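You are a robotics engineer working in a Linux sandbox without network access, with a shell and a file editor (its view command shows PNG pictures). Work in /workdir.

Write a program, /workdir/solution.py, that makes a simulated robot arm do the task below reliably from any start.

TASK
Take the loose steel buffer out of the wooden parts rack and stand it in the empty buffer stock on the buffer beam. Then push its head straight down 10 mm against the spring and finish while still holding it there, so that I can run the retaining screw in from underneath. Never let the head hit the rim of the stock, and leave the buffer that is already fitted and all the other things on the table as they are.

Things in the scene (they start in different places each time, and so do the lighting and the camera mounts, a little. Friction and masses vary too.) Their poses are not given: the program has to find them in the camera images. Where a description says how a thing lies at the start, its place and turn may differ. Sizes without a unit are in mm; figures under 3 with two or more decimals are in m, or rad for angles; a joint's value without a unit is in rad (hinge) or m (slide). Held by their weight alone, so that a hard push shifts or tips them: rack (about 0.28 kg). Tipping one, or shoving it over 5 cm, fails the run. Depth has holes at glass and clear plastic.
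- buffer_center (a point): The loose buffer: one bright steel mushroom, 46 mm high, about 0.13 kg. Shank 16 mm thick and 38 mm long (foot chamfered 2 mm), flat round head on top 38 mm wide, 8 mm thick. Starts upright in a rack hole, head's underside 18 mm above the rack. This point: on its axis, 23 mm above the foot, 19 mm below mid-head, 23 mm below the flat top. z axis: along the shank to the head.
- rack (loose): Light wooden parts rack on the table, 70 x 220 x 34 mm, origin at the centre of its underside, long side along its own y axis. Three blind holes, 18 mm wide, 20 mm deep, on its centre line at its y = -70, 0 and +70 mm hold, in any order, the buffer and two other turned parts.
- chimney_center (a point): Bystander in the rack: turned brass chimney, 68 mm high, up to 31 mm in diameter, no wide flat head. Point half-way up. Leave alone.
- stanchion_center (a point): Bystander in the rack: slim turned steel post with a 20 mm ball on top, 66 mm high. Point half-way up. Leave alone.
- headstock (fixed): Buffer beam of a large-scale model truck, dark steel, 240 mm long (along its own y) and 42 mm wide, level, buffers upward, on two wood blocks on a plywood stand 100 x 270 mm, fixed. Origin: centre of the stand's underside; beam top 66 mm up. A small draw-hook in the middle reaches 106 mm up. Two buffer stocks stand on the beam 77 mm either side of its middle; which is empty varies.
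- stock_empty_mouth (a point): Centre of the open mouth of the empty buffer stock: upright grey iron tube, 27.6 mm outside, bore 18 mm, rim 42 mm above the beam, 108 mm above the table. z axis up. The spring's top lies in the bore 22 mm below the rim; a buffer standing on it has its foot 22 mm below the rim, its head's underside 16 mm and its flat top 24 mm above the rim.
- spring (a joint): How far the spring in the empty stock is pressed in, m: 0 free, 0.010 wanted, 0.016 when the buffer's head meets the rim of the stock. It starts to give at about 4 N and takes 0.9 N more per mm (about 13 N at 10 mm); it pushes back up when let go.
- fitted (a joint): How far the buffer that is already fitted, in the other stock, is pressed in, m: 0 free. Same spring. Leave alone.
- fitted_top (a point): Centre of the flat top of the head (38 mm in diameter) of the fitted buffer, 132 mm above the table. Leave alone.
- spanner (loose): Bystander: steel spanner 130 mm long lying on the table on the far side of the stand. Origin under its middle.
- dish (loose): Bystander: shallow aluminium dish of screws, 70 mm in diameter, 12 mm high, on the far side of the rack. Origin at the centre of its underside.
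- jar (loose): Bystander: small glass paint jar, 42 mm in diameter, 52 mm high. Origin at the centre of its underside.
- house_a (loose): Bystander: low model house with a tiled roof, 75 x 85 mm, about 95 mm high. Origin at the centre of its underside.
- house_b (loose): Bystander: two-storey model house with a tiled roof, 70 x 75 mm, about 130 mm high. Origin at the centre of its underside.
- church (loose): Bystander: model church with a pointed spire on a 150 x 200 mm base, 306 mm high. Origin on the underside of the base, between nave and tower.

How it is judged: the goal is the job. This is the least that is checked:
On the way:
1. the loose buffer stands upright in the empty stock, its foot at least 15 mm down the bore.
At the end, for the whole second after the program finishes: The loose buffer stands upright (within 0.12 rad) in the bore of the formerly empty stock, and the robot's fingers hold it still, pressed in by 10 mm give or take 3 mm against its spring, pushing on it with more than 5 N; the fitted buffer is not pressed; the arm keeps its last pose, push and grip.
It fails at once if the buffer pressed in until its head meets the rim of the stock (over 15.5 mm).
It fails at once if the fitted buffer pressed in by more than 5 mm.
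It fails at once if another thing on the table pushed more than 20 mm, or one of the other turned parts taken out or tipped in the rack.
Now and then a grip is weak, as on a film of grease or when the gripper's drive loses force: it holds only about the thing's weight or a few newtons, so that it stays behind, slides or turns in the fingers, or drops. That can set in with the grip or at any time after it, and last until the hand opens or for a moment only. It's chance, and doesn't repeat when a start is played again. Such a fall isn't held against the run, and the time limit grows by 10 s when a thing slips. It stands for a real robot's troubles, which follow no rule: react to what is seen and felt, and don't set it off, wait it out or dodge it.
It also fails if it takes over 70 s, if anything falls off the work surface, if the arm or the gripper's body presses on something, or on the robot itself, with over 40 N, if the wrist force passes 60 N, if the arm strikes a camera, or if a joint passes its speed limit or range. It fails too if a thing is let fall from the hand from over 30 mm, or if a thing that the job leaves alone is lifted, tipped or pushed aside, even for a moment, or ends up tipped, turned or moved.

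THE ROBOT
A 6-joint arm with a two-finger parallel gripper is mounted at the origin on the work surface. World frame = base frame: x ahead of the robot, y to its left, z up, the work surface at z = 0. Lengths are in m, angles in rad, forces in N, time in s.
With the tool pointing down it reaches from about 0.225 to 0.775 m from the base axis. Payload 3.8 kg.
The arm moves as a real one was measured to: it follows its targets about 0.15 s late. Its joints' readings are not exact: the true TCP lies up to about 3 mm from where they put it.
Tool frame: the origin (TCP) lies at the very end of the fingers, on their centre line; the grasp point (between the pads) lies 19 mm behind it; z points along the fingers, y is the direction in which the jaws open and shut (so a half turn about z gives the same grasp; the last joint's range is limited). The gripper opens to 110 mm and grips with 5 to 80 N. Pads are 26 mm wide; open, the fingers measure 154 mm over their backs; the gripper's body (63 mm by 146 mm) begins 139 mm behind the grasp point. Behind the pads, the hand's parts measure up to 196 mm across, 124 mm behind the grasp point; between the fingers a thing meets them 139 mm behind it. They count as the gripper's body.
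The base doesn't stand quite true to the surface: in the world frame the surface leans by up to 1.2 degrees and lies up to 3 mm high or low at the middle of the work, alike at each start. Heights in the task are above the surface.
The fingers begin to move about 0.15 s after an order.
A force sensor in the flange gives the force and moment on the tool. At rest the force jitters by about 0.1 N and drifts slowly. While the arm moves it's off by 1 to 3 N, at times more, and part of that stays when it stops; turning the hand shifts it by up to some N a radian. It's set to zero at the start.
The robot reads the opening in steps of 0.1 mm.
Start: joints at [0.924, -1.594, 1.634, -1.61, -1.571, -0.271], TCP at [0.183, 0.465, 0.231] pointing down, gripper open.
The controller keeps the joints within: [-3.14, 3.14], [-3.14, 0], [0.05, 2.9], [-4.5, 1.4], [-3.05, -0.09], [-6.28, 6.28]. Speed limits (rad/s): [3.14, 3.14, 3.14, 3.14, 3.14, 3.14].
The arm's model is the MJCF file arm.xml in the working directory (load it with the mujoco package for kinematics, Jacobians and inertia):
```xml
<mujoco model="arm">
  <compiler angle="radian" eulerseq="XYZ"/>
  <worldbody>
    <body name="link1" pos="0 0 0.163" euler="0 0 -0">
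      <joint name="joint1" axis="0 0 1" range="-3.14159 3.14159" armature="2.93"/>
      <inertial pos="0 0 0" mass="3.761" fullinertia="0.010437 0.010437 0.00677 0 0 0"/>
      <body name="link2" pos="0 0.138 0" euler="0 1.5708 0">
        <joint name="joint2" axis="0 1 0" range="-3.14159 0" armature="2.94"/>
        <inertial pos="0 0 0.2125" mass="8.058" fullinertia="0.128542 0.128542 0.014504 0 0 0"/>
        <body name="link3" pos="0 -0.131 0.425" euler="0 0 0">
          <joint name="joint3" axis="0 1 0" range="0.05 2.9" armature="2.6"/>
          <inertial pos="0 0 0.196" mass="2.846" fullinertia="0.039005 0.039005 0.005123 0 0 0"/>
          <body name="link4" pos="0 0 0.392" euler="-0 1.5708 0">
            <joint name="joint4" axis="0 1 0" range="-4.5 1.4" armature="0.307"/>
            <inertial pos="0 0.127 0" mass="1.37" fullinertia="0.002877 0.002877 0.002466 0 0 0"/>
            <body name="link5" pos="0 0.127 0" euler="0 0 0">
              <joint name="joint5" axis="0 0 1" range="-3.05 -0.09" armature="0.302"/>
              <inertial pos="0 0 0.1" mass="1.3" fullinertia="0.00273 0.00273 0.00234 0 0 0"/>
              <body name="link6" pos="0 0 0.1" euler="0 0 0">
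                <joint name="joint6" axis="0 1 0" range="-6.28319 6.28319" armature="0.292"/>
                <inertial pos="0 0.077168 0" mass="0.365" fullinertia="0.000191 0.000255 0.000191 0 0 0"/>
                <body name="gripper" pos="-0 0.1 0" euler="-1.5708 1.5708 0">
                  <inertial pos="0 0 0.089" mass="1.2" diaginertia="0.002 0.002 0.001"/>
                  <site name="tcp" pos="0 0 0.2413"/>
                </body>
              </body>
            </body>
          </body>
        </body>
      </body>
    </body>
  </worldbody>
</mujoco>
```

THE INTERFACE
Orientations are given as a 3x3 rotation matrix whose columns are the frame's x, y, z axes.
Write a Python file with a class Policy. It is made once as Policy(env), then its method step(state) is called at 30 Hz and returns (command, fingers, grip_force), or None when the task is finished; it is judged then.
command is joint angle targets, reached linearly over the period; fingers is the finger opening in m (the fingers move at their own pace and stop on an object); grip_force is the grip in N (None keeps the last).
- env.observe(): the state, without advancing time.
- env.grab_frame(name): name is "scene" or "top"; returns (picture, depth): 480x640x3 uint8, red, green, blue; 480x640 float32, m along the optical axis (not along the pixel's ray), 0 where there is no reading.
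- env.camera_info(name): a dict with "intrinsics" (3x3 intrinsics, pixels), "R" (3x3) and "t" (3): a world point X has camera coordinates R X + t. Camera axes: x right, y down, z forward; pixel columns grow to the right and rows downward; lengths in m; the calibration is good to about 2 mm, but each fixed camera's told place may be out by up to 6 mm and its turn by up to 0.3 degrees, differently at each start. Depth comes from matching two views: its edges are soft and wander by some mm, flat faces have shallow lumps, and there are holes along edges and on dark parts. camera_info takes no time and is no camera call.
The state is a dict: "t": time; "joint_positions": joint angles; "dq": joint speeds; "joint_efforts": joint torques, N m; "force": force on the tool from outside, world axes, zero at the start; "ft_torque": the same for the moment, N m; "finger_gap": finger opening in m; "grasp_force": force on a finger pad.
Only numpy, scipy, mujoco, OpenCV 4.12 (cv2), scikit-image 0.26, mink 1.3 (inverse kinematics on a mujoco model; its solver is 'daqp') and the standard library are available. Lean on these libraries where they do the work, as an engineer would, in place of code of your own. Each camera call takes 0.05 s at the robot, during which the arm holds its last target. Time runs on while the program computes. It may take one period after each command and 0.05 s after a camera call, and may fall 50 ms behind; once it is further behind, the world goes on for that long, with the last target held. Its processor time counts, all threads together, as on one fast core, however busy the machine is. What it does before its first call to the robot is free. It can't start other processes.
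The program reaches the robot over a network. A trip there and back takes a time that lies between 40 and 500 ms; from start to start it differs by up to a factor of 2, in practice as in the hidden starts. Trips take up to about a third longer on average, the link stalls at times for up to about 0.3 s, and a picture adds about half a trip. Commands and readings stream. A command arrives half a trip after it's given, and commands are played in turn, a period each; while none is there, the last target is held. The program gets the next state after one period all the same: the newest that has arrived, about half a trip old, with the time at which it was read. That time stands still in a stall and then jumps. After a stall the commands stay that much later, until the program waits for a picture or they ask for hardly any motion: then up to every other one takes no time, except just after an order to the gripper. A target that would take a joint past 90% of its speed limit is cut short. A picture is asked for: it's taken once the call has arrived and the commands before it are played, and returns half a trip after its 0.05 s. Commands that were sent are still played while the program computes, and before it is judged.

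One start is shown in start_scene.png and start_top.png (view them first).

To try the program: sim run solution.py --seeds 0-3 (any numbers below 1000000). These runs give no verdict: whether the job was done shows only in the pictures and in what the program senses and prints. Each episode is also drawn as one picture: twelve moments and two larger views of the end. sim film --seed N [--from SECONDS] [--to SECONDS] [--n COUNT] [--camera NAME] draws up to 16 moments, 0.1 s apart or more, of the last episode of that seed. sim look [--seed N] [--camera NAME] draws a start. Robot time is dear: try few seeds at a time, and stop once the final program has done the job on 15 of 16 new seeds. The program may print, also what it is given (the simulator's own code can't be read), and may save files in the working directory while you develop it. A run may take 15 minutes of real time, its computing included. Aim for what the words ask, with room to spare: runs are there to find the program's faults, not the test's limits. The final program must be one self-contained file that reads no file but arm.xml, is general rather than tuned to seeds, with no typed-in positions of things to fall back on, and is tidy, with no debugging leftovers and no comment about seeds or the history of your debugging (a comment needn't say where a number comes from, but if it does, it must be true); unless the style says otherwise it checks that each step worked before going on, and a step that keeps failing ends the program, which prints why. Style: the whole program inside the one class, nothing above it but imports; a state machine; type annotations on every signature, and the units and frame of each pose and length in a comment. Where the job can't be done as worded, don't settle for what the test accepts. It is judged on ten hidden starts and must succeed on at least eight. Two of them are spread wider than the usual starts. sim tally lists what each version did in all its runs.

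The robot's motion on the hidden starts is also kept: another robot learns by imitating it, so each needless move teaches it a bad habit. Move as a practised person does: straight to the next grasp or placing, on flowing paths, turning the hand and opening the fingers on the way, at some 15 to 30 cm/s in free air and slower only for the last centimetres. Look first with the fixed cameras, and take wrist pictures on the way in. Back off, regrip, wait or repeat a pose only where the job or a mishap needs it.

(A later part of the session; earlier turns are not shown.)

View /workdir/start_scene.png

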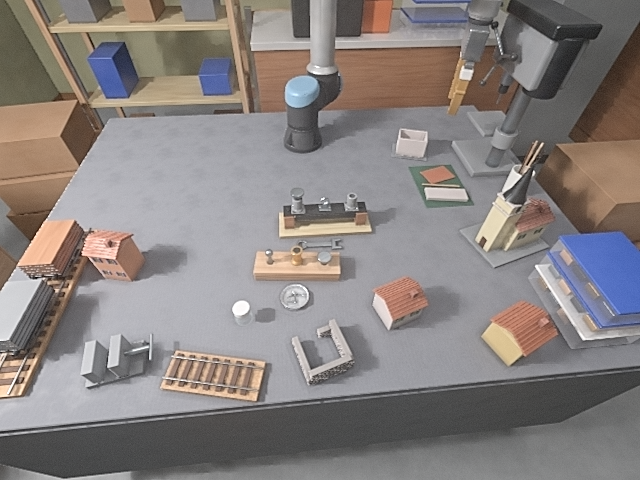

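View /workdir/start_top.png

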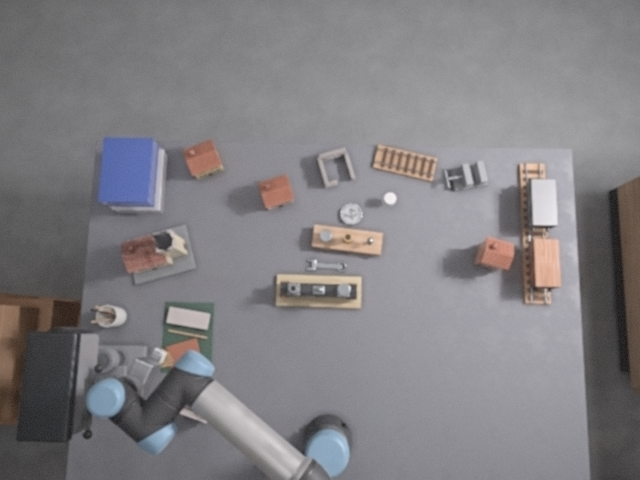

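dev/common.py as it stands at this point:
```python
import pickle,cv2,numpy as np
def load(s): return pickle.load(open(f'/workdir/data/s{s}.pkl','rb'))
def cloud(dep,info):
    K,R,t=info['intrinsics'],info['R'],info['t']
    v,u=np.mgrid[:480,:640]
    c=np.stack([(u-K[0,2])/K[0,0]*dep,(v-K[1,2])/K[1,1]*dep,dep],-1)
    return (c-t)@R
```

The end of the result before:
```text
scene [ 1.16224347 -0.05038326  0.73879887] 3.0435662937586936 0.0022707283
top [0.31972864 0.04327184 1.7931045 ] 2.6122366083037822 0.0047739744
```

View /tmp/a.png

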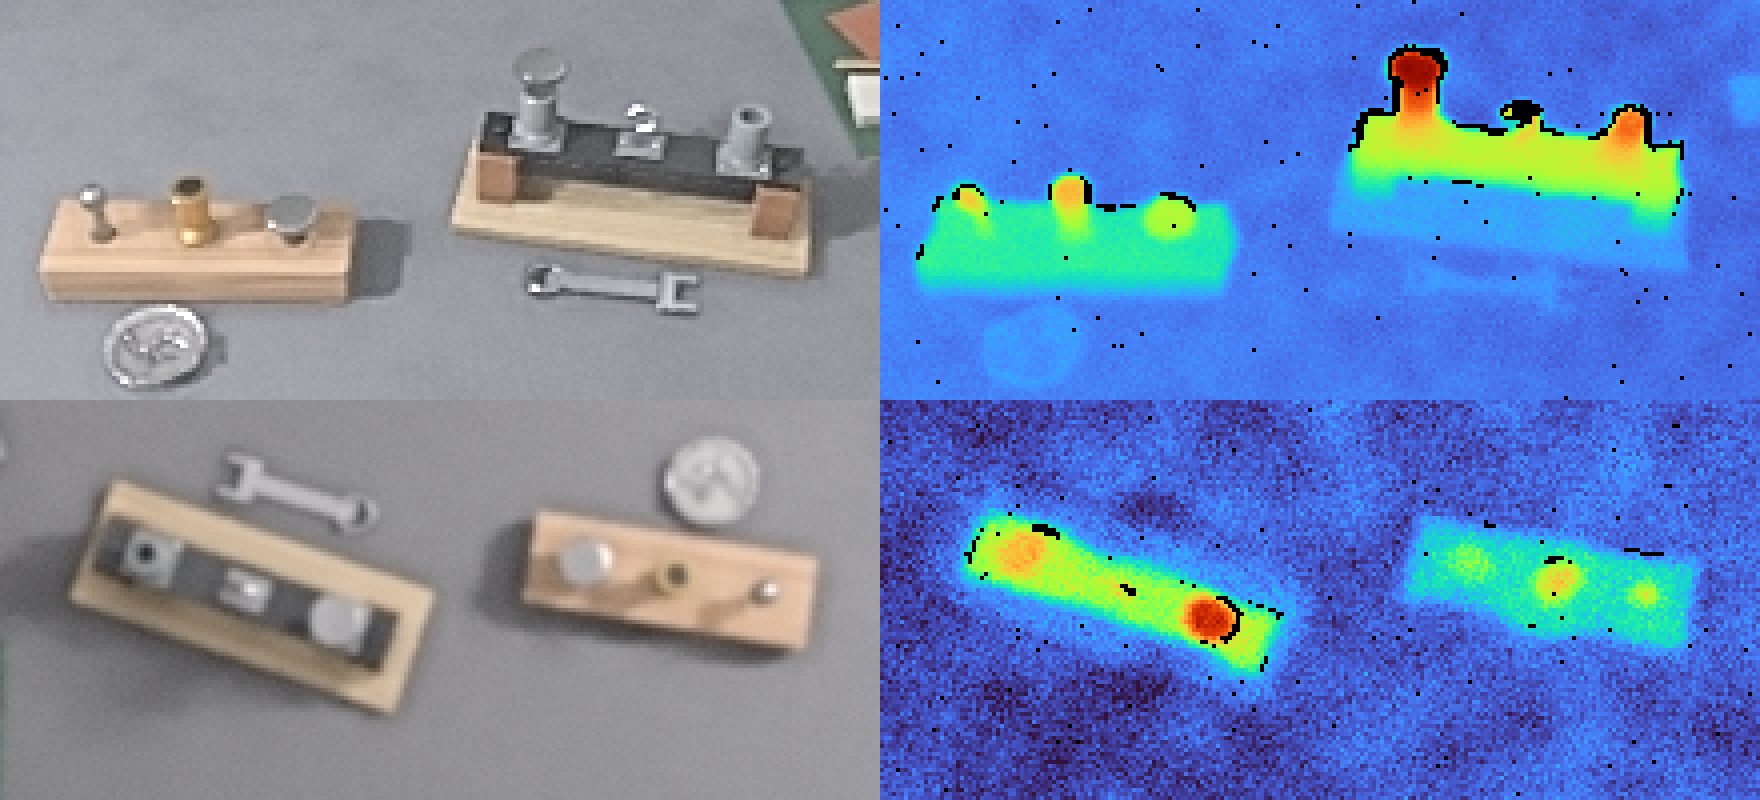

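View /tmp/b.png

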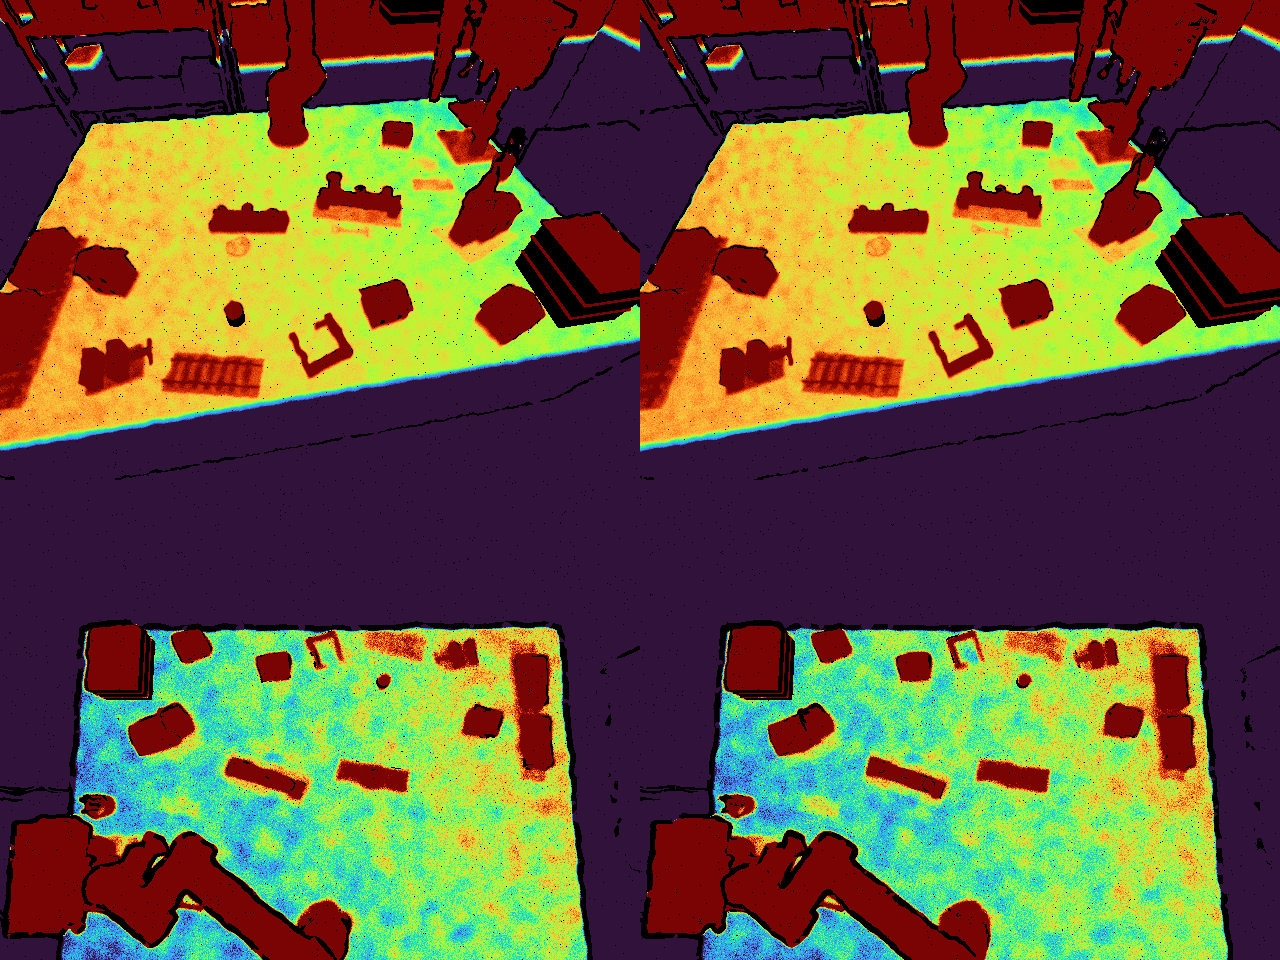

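```bash
cd /workdir/dev; cat >> common.py <<'E'
def plane(P,dep):
    m=(dep>0)&(P[...,0]>0.15)&(P[...,0]<0.85)&(abs(P[...,1])<0.5)&(abs(P[...,2])<0.03)
    Q=P[m][::3]; A=np.c_[Q[:,0]-0.5,Q[:,1],np.ones(len(Q))]; k=np.ones(len(Q),bool)
    for _ in range(8):
        c=np.linalg.lstsq(A[k],Q[k,2],rcond=None)[0]; r=Q[:,2]-A@c
        k=abs(r)<2.5*1.48*np.median(abs(r))
    return c,np.std(r[k])
def proj(X,info):
    c=X@info['R'].T+info['t']; K=info['intrinsics']
    return c[...,:2]/c[...,2:]*K[0,0]+K[:2,2]
def meand(fr):
    D=np.array([f[1] for f in fr]); n=(D>0).sum(0)
    return np.mean([f[0] for f in fr],0), D.sum(0)/np.maximum(n,1)
CELL=0.004
def hmap(P,dep,c):
    h=P[...,2]-(c[0]*(P[...,0]-.5)+c[1]*P[...,1]+c[2])
    m=dep>0
    i=np.round((P[m][:,0]-0.1)/CELL).astype(int); j=np.round((P[m][:,1]+0.6)/CELL).astype(int)
    ok=(i>=0)&(i<200)&(j>=0)&(j<300)
    S=np.zeros((200,300),np.float32);N=S.copy()
    np.add.at(S,(i[ok],j[ok]),h[m][ok]);np.add.at(N,(i[ok],j[ok]),1)
    return cv2.GaussianBlur(S,(0,0),0.8)/np.maximum(cv2.GaussianBlur(N,(0,0),0.8),1e-6)
def find(H,w,l,lo,hi,floor):
    inside=((H>lo)&(H<hi)).astype(np.float32); low=(H<floor).astype(np.float32)
    g=np.arange(-38,39)*CELL; X,Y=np.meshgrid(g,g,indexing='ij'); best=(-1,)
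    for a in np.radians(np.arange(-90,90,3)):
        u=abs(X*np.cos(a)+Y*np.sin(a)); v=abs(-X*np.sin(a)+Y*np.cos(a))
        e=np.maximum(u-w/2,v-l/2)
        k1=(e<0).astype(np.float32); k2=((e>0.004)&(e<0.018)).astype(np.float32)
        S=cv2.filter2D(inside,-1,k1/k1.sum(),borderType=0)*cv2.filter2D(low,-1,k2/k2.sum(),borderType=0)
        i,j=np.unravel_index(S.argmax(),S.shape)
        if S[i,j]>best[0]: best=(S[i,j],0.1+i*CELL,-0.6+j*CELL,a)
    return best
E
cat > v2.py <<'E'
from common import *
import time
np.set_printoptions(precision=3,suppress=True,linewidth=160)
out=[];res={}
for s in range(14):
    d=load(s); r={}
    for n in ('scene','top'):
        im,dep=meand(d[n]); P=cloud(dep,d[n+'_info']); c,sd=plane(P,dep); r[n]=c
        print(s,n,np.degrees(c[:2]),round(c[2]*1e3,1),round(sd*1e3,1),end=' | ')
    H=hmap(P,dep,c); t=time.process_time()
    r['rack']=find(H,.07,.22,.02,.085,.02); r['beam']=find(H,.042,.24,.048,.145,.04)
    print(np.array(r['rack']),np.array(r['beam']),round(time.process_time()-t,2)); res[s]=r
    row=[]
    for n in ('scene','top'):
      im,dep=meand(d[n])
      for o,z in (('rack',.06),('beam',.108)):
        _,x,y,a=r[o]; c=r[n]
        U,V=np.meshgrid(np.arange(-.05,.05,.0007),np.arange(-.14,.14,.0007),indexing='ij')
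        X=x+U*np.cos(a)-V*np.sin(a);Y=y+U*np.sin(a)+V*np.cos(a)
        uv=proj(np.stack([X,Y,z+c[0]*(X-.5)+c[1]*Y+c[2]],-1),d[n+'_info']).astype(np.float32)
        row.append(cv2.remap(im.astype(np.float32),uv[...,0],uv[...,1],cv2.INTER_CUBIC))
    out.append(np.hstack(row))
pickle.dump(res,open('/tmp/coarse.pkl','wb'))
cv2.imwrite('/tmp/a.png',np.vstack(out[:7])[...,::-1].clip(0,255).astype(np.uint8));cv2.imwrite('/tmp/b.png',np.vstack(out[7:])[...,::-1].clip(0,255).astype(np.uint8))
E
python v2.py
```

View /tmp/a.png

View /tmp/b.png

```text
0 scene [ 0.17  -0.489] 3.5 1.3 | 0 top [ 0.345 -0.624] -3.2 3.9 | [ 0.922  0.452 -0.156 -0.157] [ 0.905  0.448  0.18  -0.367] 3.23
1 scene [ 0.483 -0.551] -6.9 1.3 | 1 top [ 0.447 -0.399] -1.1 4.0 | [ 0.951  0.616  0.216 -0.314] [ 0.868  0.588 -0.216  0.314] 3.3
2 scene [ 0.455 -0.41 ] -3.1 1.4 | 2 top [ 0.518 -0.62 ] 4.3 4.2 | [ 0.939  0.524 -0.22  -0.681] [ 0.886  0.504  0.16  -0.314] 3.3
3 scene [ 0.517 -0.815] -5.6 1.4 | 3 top [ 0.465 -0.895] 10.1 4.2 | [0.945 0.552 0.156 0.105] [ 0.924  0.6   -0.148  0.052] 3.31
4 scene [ 0.26  -0.661] 2.1 1.4 | 4 top [ 0.326 -0.716] -0.1 4.1 | [ 0.966  0.648 -0.196 -0.209] [ 0.85   0.52   0.248 -0.314] 3.25
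5 scene [ 0.307 -0.802] -3.4 1.3 | 5 top [ 0.378 -0.678] 0.9 4.1 | [ 0.935  0.6    0.236 -0.367] [ 0.927  0.416 -0.144 -0.157] 3.21
6 scene [ 0.542 -0.731] -5.3 1.3 | 6 top [ 0.566 -1.023] -3.3 4.0 | [ 0.957  0.516 -0.176 -0.209] [ 0.906  0.54   0.248 -0.105] 3.21
7 scene [ 0.263 -0.67 ] -1.1 1.3 | 7 top [ 0.7 -0.8] -8.1 4.0 | [0.965 0.656 0.212 0.314] [ 0.878  0.544 -0.108 -0.209] 3.21
8 scene [ 0.571 -0.955] -7.8 1.4 | 8 top [ 0.491 -0.723] 4.0 4.1 | [ 0.967  0.48  -0.216 -0.576] [0.89  0.48  0.176 0.209] 3.21
9 scene [ 0.537 -0.488] -2.5 1.4 | 9 top [ 0.469 -0.717] 6.6 4.0 | [0.889 0.496 0.22  0.471] [ 0.91   0.584 -0.12   0.209] 3.24
10 scene [ 0.614 -0.621] -2.4 1.4 | 10 top [ 0.463 -0.401] -2.4 4.3 | [ 0.939  0.548 -0.196  0.052] [ 0.862  0.664  0.136 -0.262] 3.21
11 scene [ 0.272 -0.781] 0.0 1.3 | 11 top [ 0.371 -0.709] -4.0 4.3 | [ 0.947  0.408 -0.264 -0.262] [ 0.895  0.476  0.08  -0.314] 3.25
12 scene [ 0.666 -0.85 ] -7.6 1.3 | 12 top [ 0.559 -0.552] -2.9 4.1 | [ 0.971  0.604  0.208 -0.367] [ 0.888  0.564 -0.152 -0.209] 3.27
13 scene [ 0.623 -0.778] -4.8 1.4 | 13 top [ 0.576 -0.672] -5.4 4.2 | [ 0.912  0.448  0.176 -0.367] [ 0.897  0.608 -0.248 -0.157] 3.28
```

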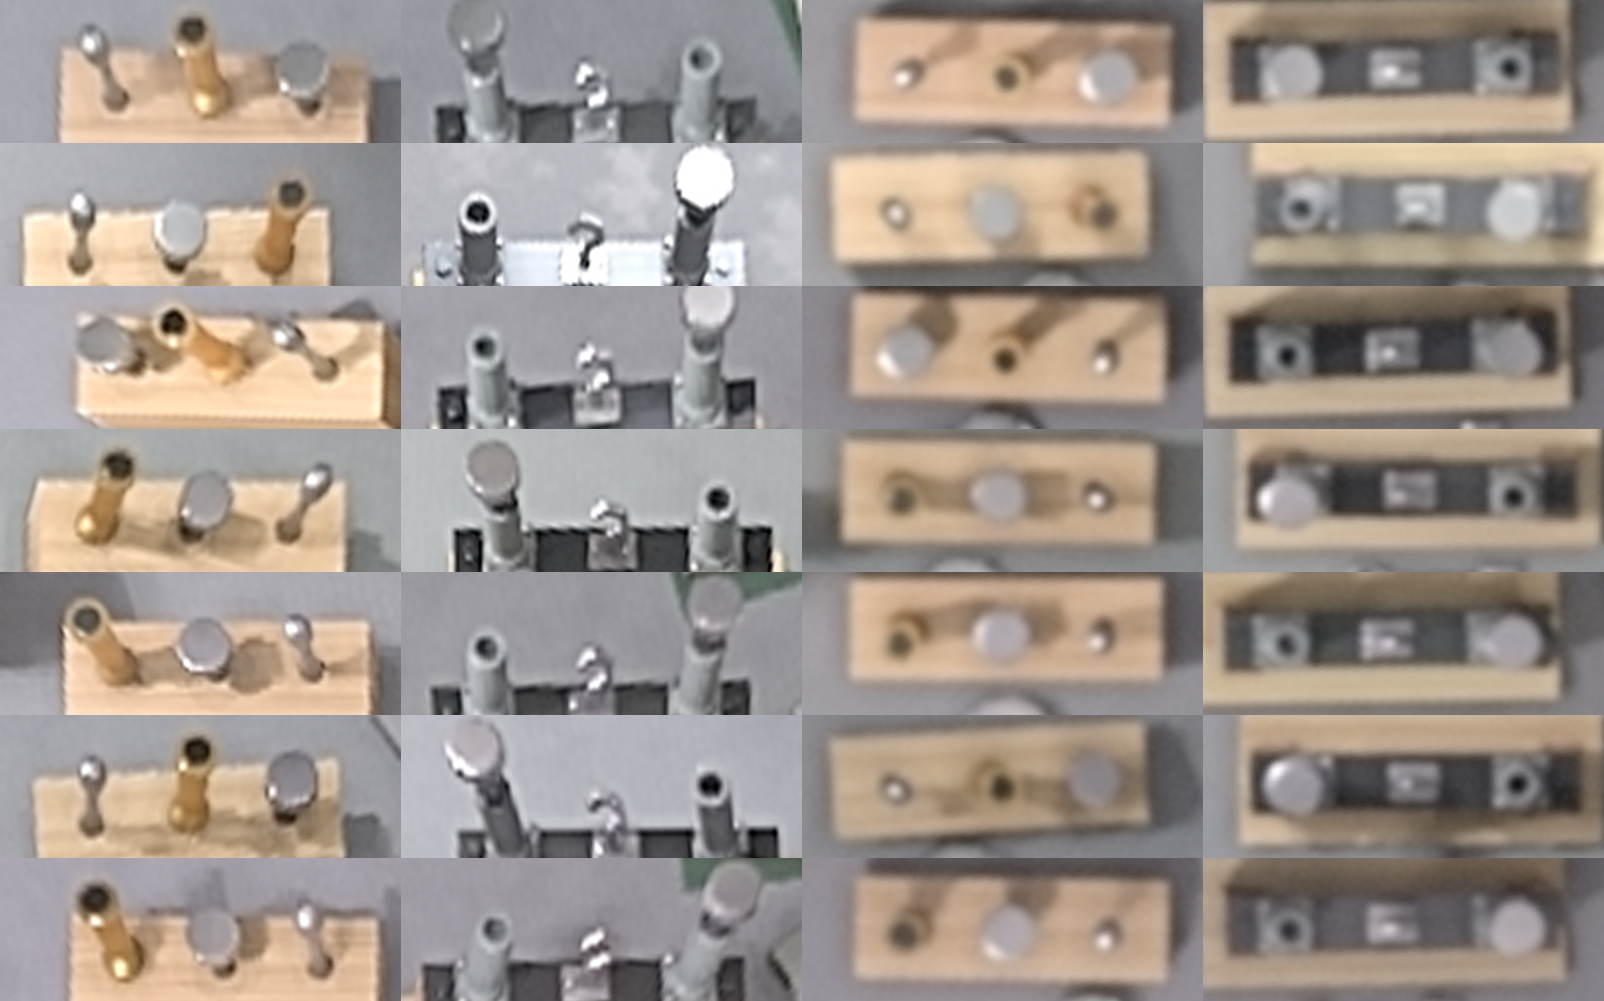

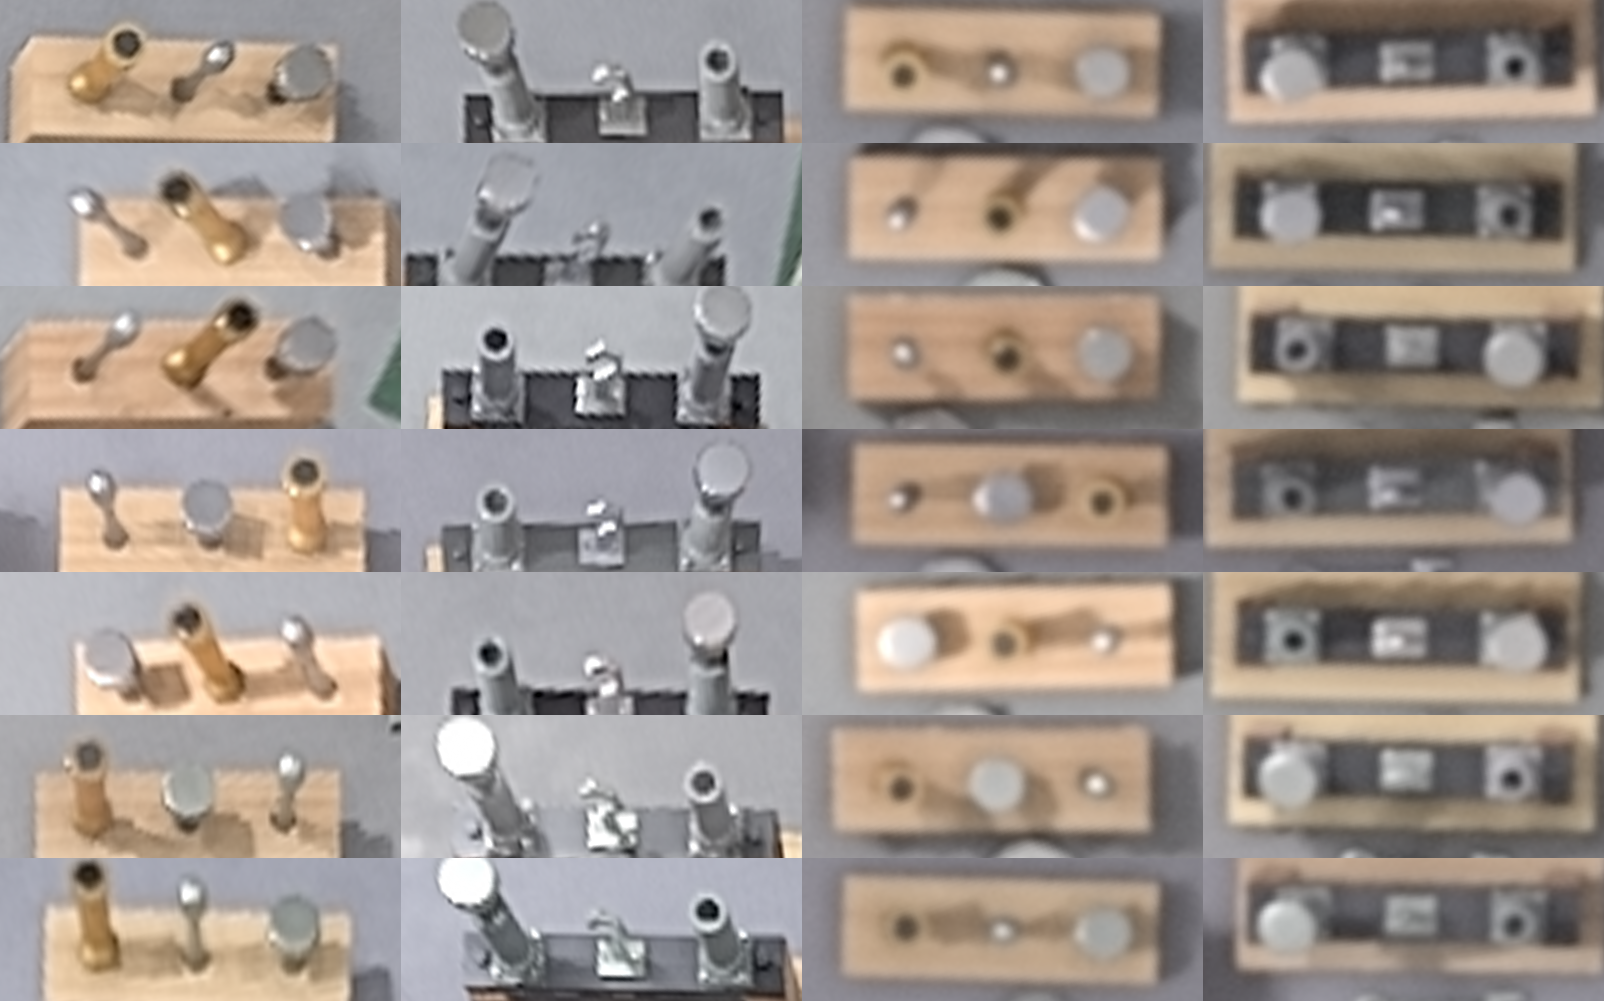

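```bash
cd /workdir; cat > dev/proto.py <<'E'
import numpy as np, cv2, mujoco, mink, pickle, time
from scipy.spatial.transform import Rotation
cv2.setNumThreads(1)
def cloud(dep,info):
    K,R,t=info['intrinsics'],info['R'],info['t']
    v,u=np.mgrid[:480,:640]
    return (np.stack([(u-K[0,2])/K[0,0]*dep,(v-K[1,2])/K[1,1]*dep,dep],-1)-t)@R
def plane(P,dep):
    m=(dep>0)&(P[...,0]>0.15)&(P[...,0]<0.85)&(abs(P[...,1])<0.5)&(abs(P[...,2])<0.03)
    Q=P[m][::5]; A=np.c_[Q[:,0]-0.5,Q[:,1],np.ones(len(Q))]; k=np.ones(len(Q),bool)
    for _ in range(8):
        c=np.linalg.lstsq(A[k],Q[k,2],rcond=None)[0]; r=Q[:,2]-A@c
        k=abs(r)<2.5*1.48*np.median(abs(r))
    return c
def proj(X,info):
    c=X@info['R'].T+info['t']; K=info['intrinsics']
    return c[...,:2]/c[...,2:]*K[0,0]+K[:2,2]
def zz(c,X,Y): return c[0]*(X-.5)+c[1]*Y+c[2]
def patch(im,info,c,xy,h,half=.05,res=.0005):
    g=np.arange(-half,half+1e-9,res); X,Y=np.meshgrid(g+xy[0],g+xy[1],indexing='ij')
    uv=proj(np.stack([X,Y,h+zz(c,X,Y)],-1),info).astype(np.float32)
    return cv2.remap(im.astype(np.float32),uv[...,0],uv[...,1],cv2.INTER_CUBIC)
def disc(F,xy,r0,r1,res=.0005,half=.05,srch=.022):
    g=np.arange(-round(r1/res),round(r1/res)+1)*res; r=np.hypot(*np.meshgrid(g,g))
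    a=(r<r0)*1.;b=((r>=r0)&(r<r1))*1.
    S=cv2.filter2D(F,-1,a/a.sum()-b/b.sum())
    g=np.arange(-half,half+1e-9,res); S[np.hypot(*np.meshgrid(g,g))>srch]=-1e9
    i,j=np.unravel_index(S.argmax(),S.shape)
    return np.array(xy)+[g[i],g[j]],S[i,j]
def find(H,w,l,lo,hi,floor):
    best=(-1,)
    for a in np.arange(-90,90,3):
        M=cv2.getRotationMatrix2D((150,150),float(a),1)
        G=cv2.warpAffine(H,M,(300,300),flags=cv2.INTER_LINEAR|cv2.WARP_INVERSE_MAP)
        box=lambda A,e:cv2.boxFilter(A.astype(np.float32),-1,(int((l+e)/.004)|1,int((w+e)/.004)|1),normalize=False)
        low=G<floor
        S=box((G>lo)&(G<hi),0)*(box(low,.036)-box(low,.008))
        i,j=np.unravel_index(S.argmax(),S.shape)
        if S[i,j]>best[0]:
            p=M@[j,i,1]; best=(S[i,j],np.array([-.1+p[1]*.004,-.6+p[0]*.004]),np.array([M[1,0],M[0,0]]))
    return best
def perceive(d):
    out={}
    pl={}
    for n in ('scene','top'):
        im,dep=d[n]; P=cloud(dep,d[n+'_info']); pl[n]=plane(P,dep)
    h=P[...,2]-zz(pl['top'],P[...,0],P[...,1]); m=dep>0
    e=np.arange(301)*.004-.002
    N=np.histogram2d(P[m][:,0]+.1,P[m][:,1]+.6,[e,e])[0];S=np.histogram2d(P[m][:,0]+.1,P[m][:,1]+.6,[e,e],weights=h[m])[0]
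    H=(cv2.GaussianBlur(S,(0,0),.8)/np.maximum(cv2.GaussianBlur(N,(0,0),.8),1e-6)).astype(np.float32)
    _,rc,ra=find(H,.07,.22,.02,.085,.02); _,bc,ba=find(H,.042,.24,.048,.145,.04)
    grey=lambda p:-(p[...,0]-p[...,2])/(p.sum(-1)+1)
    f=lambda n,xy,h:patch(d[n][0],d[n+'_info'],pl[n],xy,h)
    hs=[disc(grey(f('top',rc+k*ra,.056)),rc+k*ra,.019,.025,srch=.015) for k in (-.07,0,.07)]
    out['head_top']=max(hs,key=lambda x:x[1])[0]
    out['head_scene']=disc(grey(f('scene',out['head_top'],.057)),out['head_top'],.02,.025)[0]
    bs=[disc(-f('top',bc+k*ba,.108).mean(-1),bc+k*ba,.008,.014,srch=.015) for k in (-.077,.077)]
    out['bore_top']=max(bs,key=lambda x:x[1])[0]
    out['bore_scene']=disc(-f('scene',out['bore_top'],.108).mean(-1),out['bore_top'],.009,.0138)[0]
    out.update(pl=pl,ra=ra,ba=ba,rc=rc,bc=bc,H=H,hs=[x[1] for x in hs],bs=[x[1] for x in bs])
    return out
class Policy:
    def __init__(s, env):
        s.env=env
        s.m=mujoco.MjModel.from_xml_path('arm.xml'); s.cf=mink.Configuration(s.m); s.task=mink.FrameTask('tcp','site',1,1); s.fkc=mink.Configuration(s.m)
        s.st=env.observe(); s.q=s.st['joint_positions'].copy(); s.cf.update(s.q)
        s.log=dict(st=[],pics={}); s.gap=.11; s.F=40
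        s.gen=s.run()
    def fk(s,q):
        s.fkc.update(q); T=s.fkc.get_transform_frame_to_world('tcp','site'); return T.translation().copy(),T.rotation().as_matrix()
    def ik(s,p,yaw):
        R=s.Rt@Rotation.from_euler('z',yaw).as_matrix()@np.diag([1,-1,-1])
        s.task.set_target(mink.SE3.from_rotation_and_translation(mink.SO3.from_matrix(R),p))
        for _ in range(3): s.cf.integrate_inplace(mink.solve_ik(s.cf,[s.task],1.,'daqp',damping=1e-8),1.)
        s.q=s.cf.q.copy(); s.p=np.array(p); s.yaw=yaw
    def move(s,p,yaw,T):
        p0,y0=s.p.copy(),s.yaw; n=int(T*30)
        for i in range(1,n+1):
            u=i/n; u=u**3*(10-15*u+6*u*u); s.ik(p0+(p-p0)*u,y0+(yaw-y0)*u); yield
    def hold(s,T):
        for _ in range(int(T*30)): yield
    def pic(s,name):
        yield from s.hold(.4)
        s.log['pics'][name]=dict(scene=s.env.grab_frame('scene'),top=s.env.grab_frame('top'),st=s.env.observe(),p=s.p.copy(),yaw=s.yaw)
    def run(s):
        d={}
        for n in ('scene','top'): d[n]=s.env.grab_frame(n); d[n+'_info']=s.env.camera_info(n)
        o=perceive(d); s.log.update(d=d,o=o); c=(o['pl']['top']+o['pl']['scene'])/2
        s.Rt=Rotation.from_rotvec([c[1],-c[0],0]).as_matrix()
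        s.p,R=s.fk(s.q); s.yaw=np.arctan2(R[1,0],R[0,0]); print('yaw0',s.yaw,{k:o[k] for k in o if k!='H'})
        hd=(o['head_top']+o['head_scene'])/2; bo=(o['bore_top']+o['bore_scene'])/2
        W=lambda xy,h:np.array([*xy,zz(c,*xy)])+s.Rt[:,2]*h*np.array([0,0,1])
        ra=np.arctan2(-o['ra'][0],o['ra'][1]); ra=(ra+np.pi/2)%np.pi-np.pi/2
        y=ra+(np.pi/4 if ra<0 else -np.pi/4); y+=np.pi*np.round((s.yaw-y)/np.pi); y0=np.pi*np.round(y/np.pi)
        s.gap=.068
        yield from s.move(W(hd,.16),y,2.5)
        yield from s.move(W(hd,.085),y,1)
        yield from s.pic('pre')
        yield from s.move(W(hd,.045),y,1)
        yield from s.pic('around')
        s.gap=.03; yield from s.hold(1.2)
        yield from s.pic('grip')
        yield from s.move(W(hd,.19),y,1.5)
        yield from s.pic('lift')
        yield from s.move(W(bo,.19),y,2)
        yield from s.move(W(bo,.151),y,1)
        yield from s.pic('hover45')
        yield from s.move(W(bo,.151),y0,1)
        yield from s.pic('hover')
        f0=s.st['force'].copy(); h=.151
        while h>.106 and np.linalg.norm(s.st['force']-f0)<12:
            h-=.006/30; s.ik(W(bo,h),y0); yield
        print('stop',h,s.st['force']-f0)
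        yield from s.pic('end')
    def step(s, st):
        s.st=st
        try: next(s.gen)
        except StopIteration:
            k=time.time_ns(); pickle.dump(s.log,open(f'data/p_{k}.pkl','wb')); print('LOG',k); return None
        s.log['st'].append(dict(st,q=s.q.copy(),p=s.p.copy(),pm=s.fk(st['joint_positions'])[0],gap=s.gap))
        return s.q,s.gap,s.F
E
cat > dev/v3.py <<'E'
from common import *
import proto,time
np.set_printoptions(precision=1,suppress=True,linewidth=180)
for s in range(14):
    d=load(s); d['scene']=d['scene'][0]; d['top']=d['top'][0]; t=time.process_time(); o=proto.perceive(d)
    print(s,round(time.process_time()-t,2),np.array(o['hs'])*100,np.array(o['bs']),o['head_top']*1e3,o['bore_top']*1e3,(o['head_scene']-o['head_top'])*1e3,(o['bore_scene']-o['bore_top'])*1e3)
E
cat > dev/run.sh <<'E'
#!/bin/bash
cd /workdir; sim run $1 --seeds $2 | tee /tmp/o.txt
python - $3 <<'P'
import re,os,sys
t=open('/tmp/o.txt').read()
for blk in re.split(r'(?m)^(?=seed \d+:)',t):
    m=re.match(r'seed (\d+):',blk); k=re.search(r'LOG (\d+)',blk)
    if m and k: os.rename(f'data/p_{k[1]}.pkl',f'data/{sys.argv[1]}{m[1]}.pkl')
P
E
chmod +x dev/run.sh; cd dev; python v3.py
```

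```text
0 0.77 [1.7 0.4 5.7] [ 5.9 56.7] [466.7 -83.1] [472.3 250.4] [-4. -2.] [-7.5 -2.5]
1 0.43 [ 1.3  5.3 -0.2] [50.6  3. ] [614.  212.7] [ 605.9 -285.2] [  8.5 -13. ] [  7.  -13.5]
2 0.43 [5.5 0.2 1.1] [55.8  7.1] [ 478.5 -269.8] [478.3  82.8] [-2.  2.] [-6.5  1.5]
3 0.41 [0.  5.6 1.5] [ 9.9 60.1] [549.2 154.3] [594.  -71.1] [4.5 8. ] [0.5 4.5]
4 0.41 [-0.1  5.9  1.6] [47.4  3.6] [ 641.4 -195.2] [495.7 169.8] [7.5 0.5] [2.5 0.5]
5 0.41 [ 1.6 -0.6  5.7] [14.3 59. ] [619.3 298.5] [426.9 -65.1] [2. 1.] [-0.5 -3.5]
6 1.13 [0.1 4.9 2. ] [45.9  5.6] [ 518.4 -172.6] [532.9 168.4] [4. 4.] [-0.5  5. ]
7 0.42 [0.  1.5 5.7] [ 8.6 64.9] [634.6 279.7] [557.6 -31.2] [2.  3.5] [-4.  4.]
8 0.41 [1.8 0.1 5.9] [ 4.5 45.3] [ 516.7 -156.6] [465.4 248.4] [ 8.5 -0.5] [2.  2.5]
9 0.42 [ 2.8 -0.   6.5] [48.5 20.3] [461.  283.2] [ 594.2 -194.3] [-6.5 -3. ] [-7. -1.]
10 0.43 [1.7 6.3 0.4] [42.7  9.9] [ 545.9 -195.3] [642.8  60.8] [7.  3.5] [3. 3.]
11 0.43 [5.8 0.9 2.3] [62.   2.2] [ 390.  -327.4] [450.6   7.3] [14.5 -4. ] [ 8. -4.]
12 0.71 [-0.4  5.6  1.9] [10.7 62.8] [602.5 205. ] [574.8 -77.1] [ 1.5 -4. ] [ 1.  -4.5]
13 0.42 [-0.1  2.4  5.1] [ 7.1 47.1] [475.8 242.7] [ 617.1 -171.2] [-6. -4.] [-10.5  -1.5]
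```

```bash
cd /workdir; dev/run.sh dev/proto.py 3-4 p; ls pics; cat > dev/v4.py <<'E'
from common import *
import sys
rows=[]
for s in sys.argv[1:]:
    L=pickle.load(open(f'../data/{s}.pkl','rb')); info=L['d']['scene_info']; r=[];r2=[]
    for k,p in L['pics'].items():
        u,v=proj(p['p'],info).round().astype(int); im,dep=p['scene']
        c=cv2.resize(im[v-45:v+30,u-25:u+25,::-1],None,fx=5,fy=5,interpolation=cv2.INTER_CUBIC)
        cv2.circle(c,tuple(((proj(p['p'],info)-[u-25,v-45]+.5)*5).astype(int)),2,(0,0,255),-1)
        r.append(c)
        z0=(info['R']@p['p']+info['t'])[2]
        z=cv2.applyColorMap(np.clip((dep-z0+.1)/.2*255,0,255).astype(np.uint8),cv2.COLORMAP_TURBO); z[dep==0]=0
        r2.append(cv2.resize(z[v-45:v+30,u-25:u+25],None,fx=5,fy=5,interpolation=cv2.INTER_NEAREST))
    rows+= [np.hstack(r),np.hstack(r2)]
cv2.imwrite('/tmp/a.png',np.vstack(rows))
E
cd dev; python v4.py p3 p4
```

View /tmp/a.png

```text
seed 3: ran (21.83 s, 0.42 s of it while the program computed)
  peaks (forces smoothed over 0.04 s; joint_speed as a share of its limit): {'wrist_N': 17.53, 'joint_speed': 0.52}
  printed:
    yaw0 -1.946600326804302 {'head_top': array([0.54957539, 0.15381909]), 'head_scene': array([0.55357539, 0.16231909]), 'bore_top': array([ 0.59400846, -0.07107683]), 'bore_scene': array([ 0.59450846, -0.06657683]), 'pl': {'scene': array([ 0.00914029, -0.01401038, -0.0055593 ]), 'top': array([ 0.00738667, -0.014509  ,  0.01027643])}, 'ra': array([-0.10452846,  0.9945219 ]), 'ba': array([-0.05233596,  0.99862953]), 'rc': array([0.55257539, 0.15031909]), 'bc': array([ 0.60003833, -0.1509713 ]), 'hs': [np.float32(-0.00015890812), np.float32(0.055486064), np.float32(0.015118094)], 'bs': [np.float32(9.7589655), np.float32(60.03936)]}
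    stop 0.13519999999999954 [ 0.97298757  0.75478814 12.35580383]
    LOG 1799224536532668382
seed 4: ran (22.0 s, 0.33 s of it while the program computed)
  peaks (forces smoothed over 0.04 s; joint_speed as a share of its limit): {'wrist_N': 22.88, 'joint_speed': 0.43}
  printed:
    yaw0 -1.9466003267607943 {'head_top': array([ 0.64158199, -0.19587769]), 'head_scene': array([ 0.64908199, -0.19487769]), 'bore_top': array([0.49580638, 0.16956323]), 'bore_scene': array([0.49830638, 0.17006323]), 'pl': {'scene': array([ 0.00446285, -0.0112069 ,  0.00211638]), 'top': array([ 5.52874168e-03, -1.22184687e-02,  1.07186157e-05])}, 'ra': array([0.25881905, 0.96592583]), 'ba': array([0.30901699, 0.95105652]), 'rc': array([ 0.64508199, -0.20037769]), 'bc': array([0.51710069, 0.24679458]), 'hs': [np.float32(-0.0014033497), np.float32(0.058676057), np.float32(0.016310742)], 'bs': [np.float32(46.9147), np.float32(2.3219678)]}
    stop 0.13459999999999953 [-2.23080097  0.80730671 13.28677942]
    LOG 1799224538795004239
seed 3 drawn, picture: /workdir/pics/film_16_3.png
seed 4 drawn, picture: /workdir/pics/film_16_4.png
2 run
film_16_3.png
film_16_4.png
```

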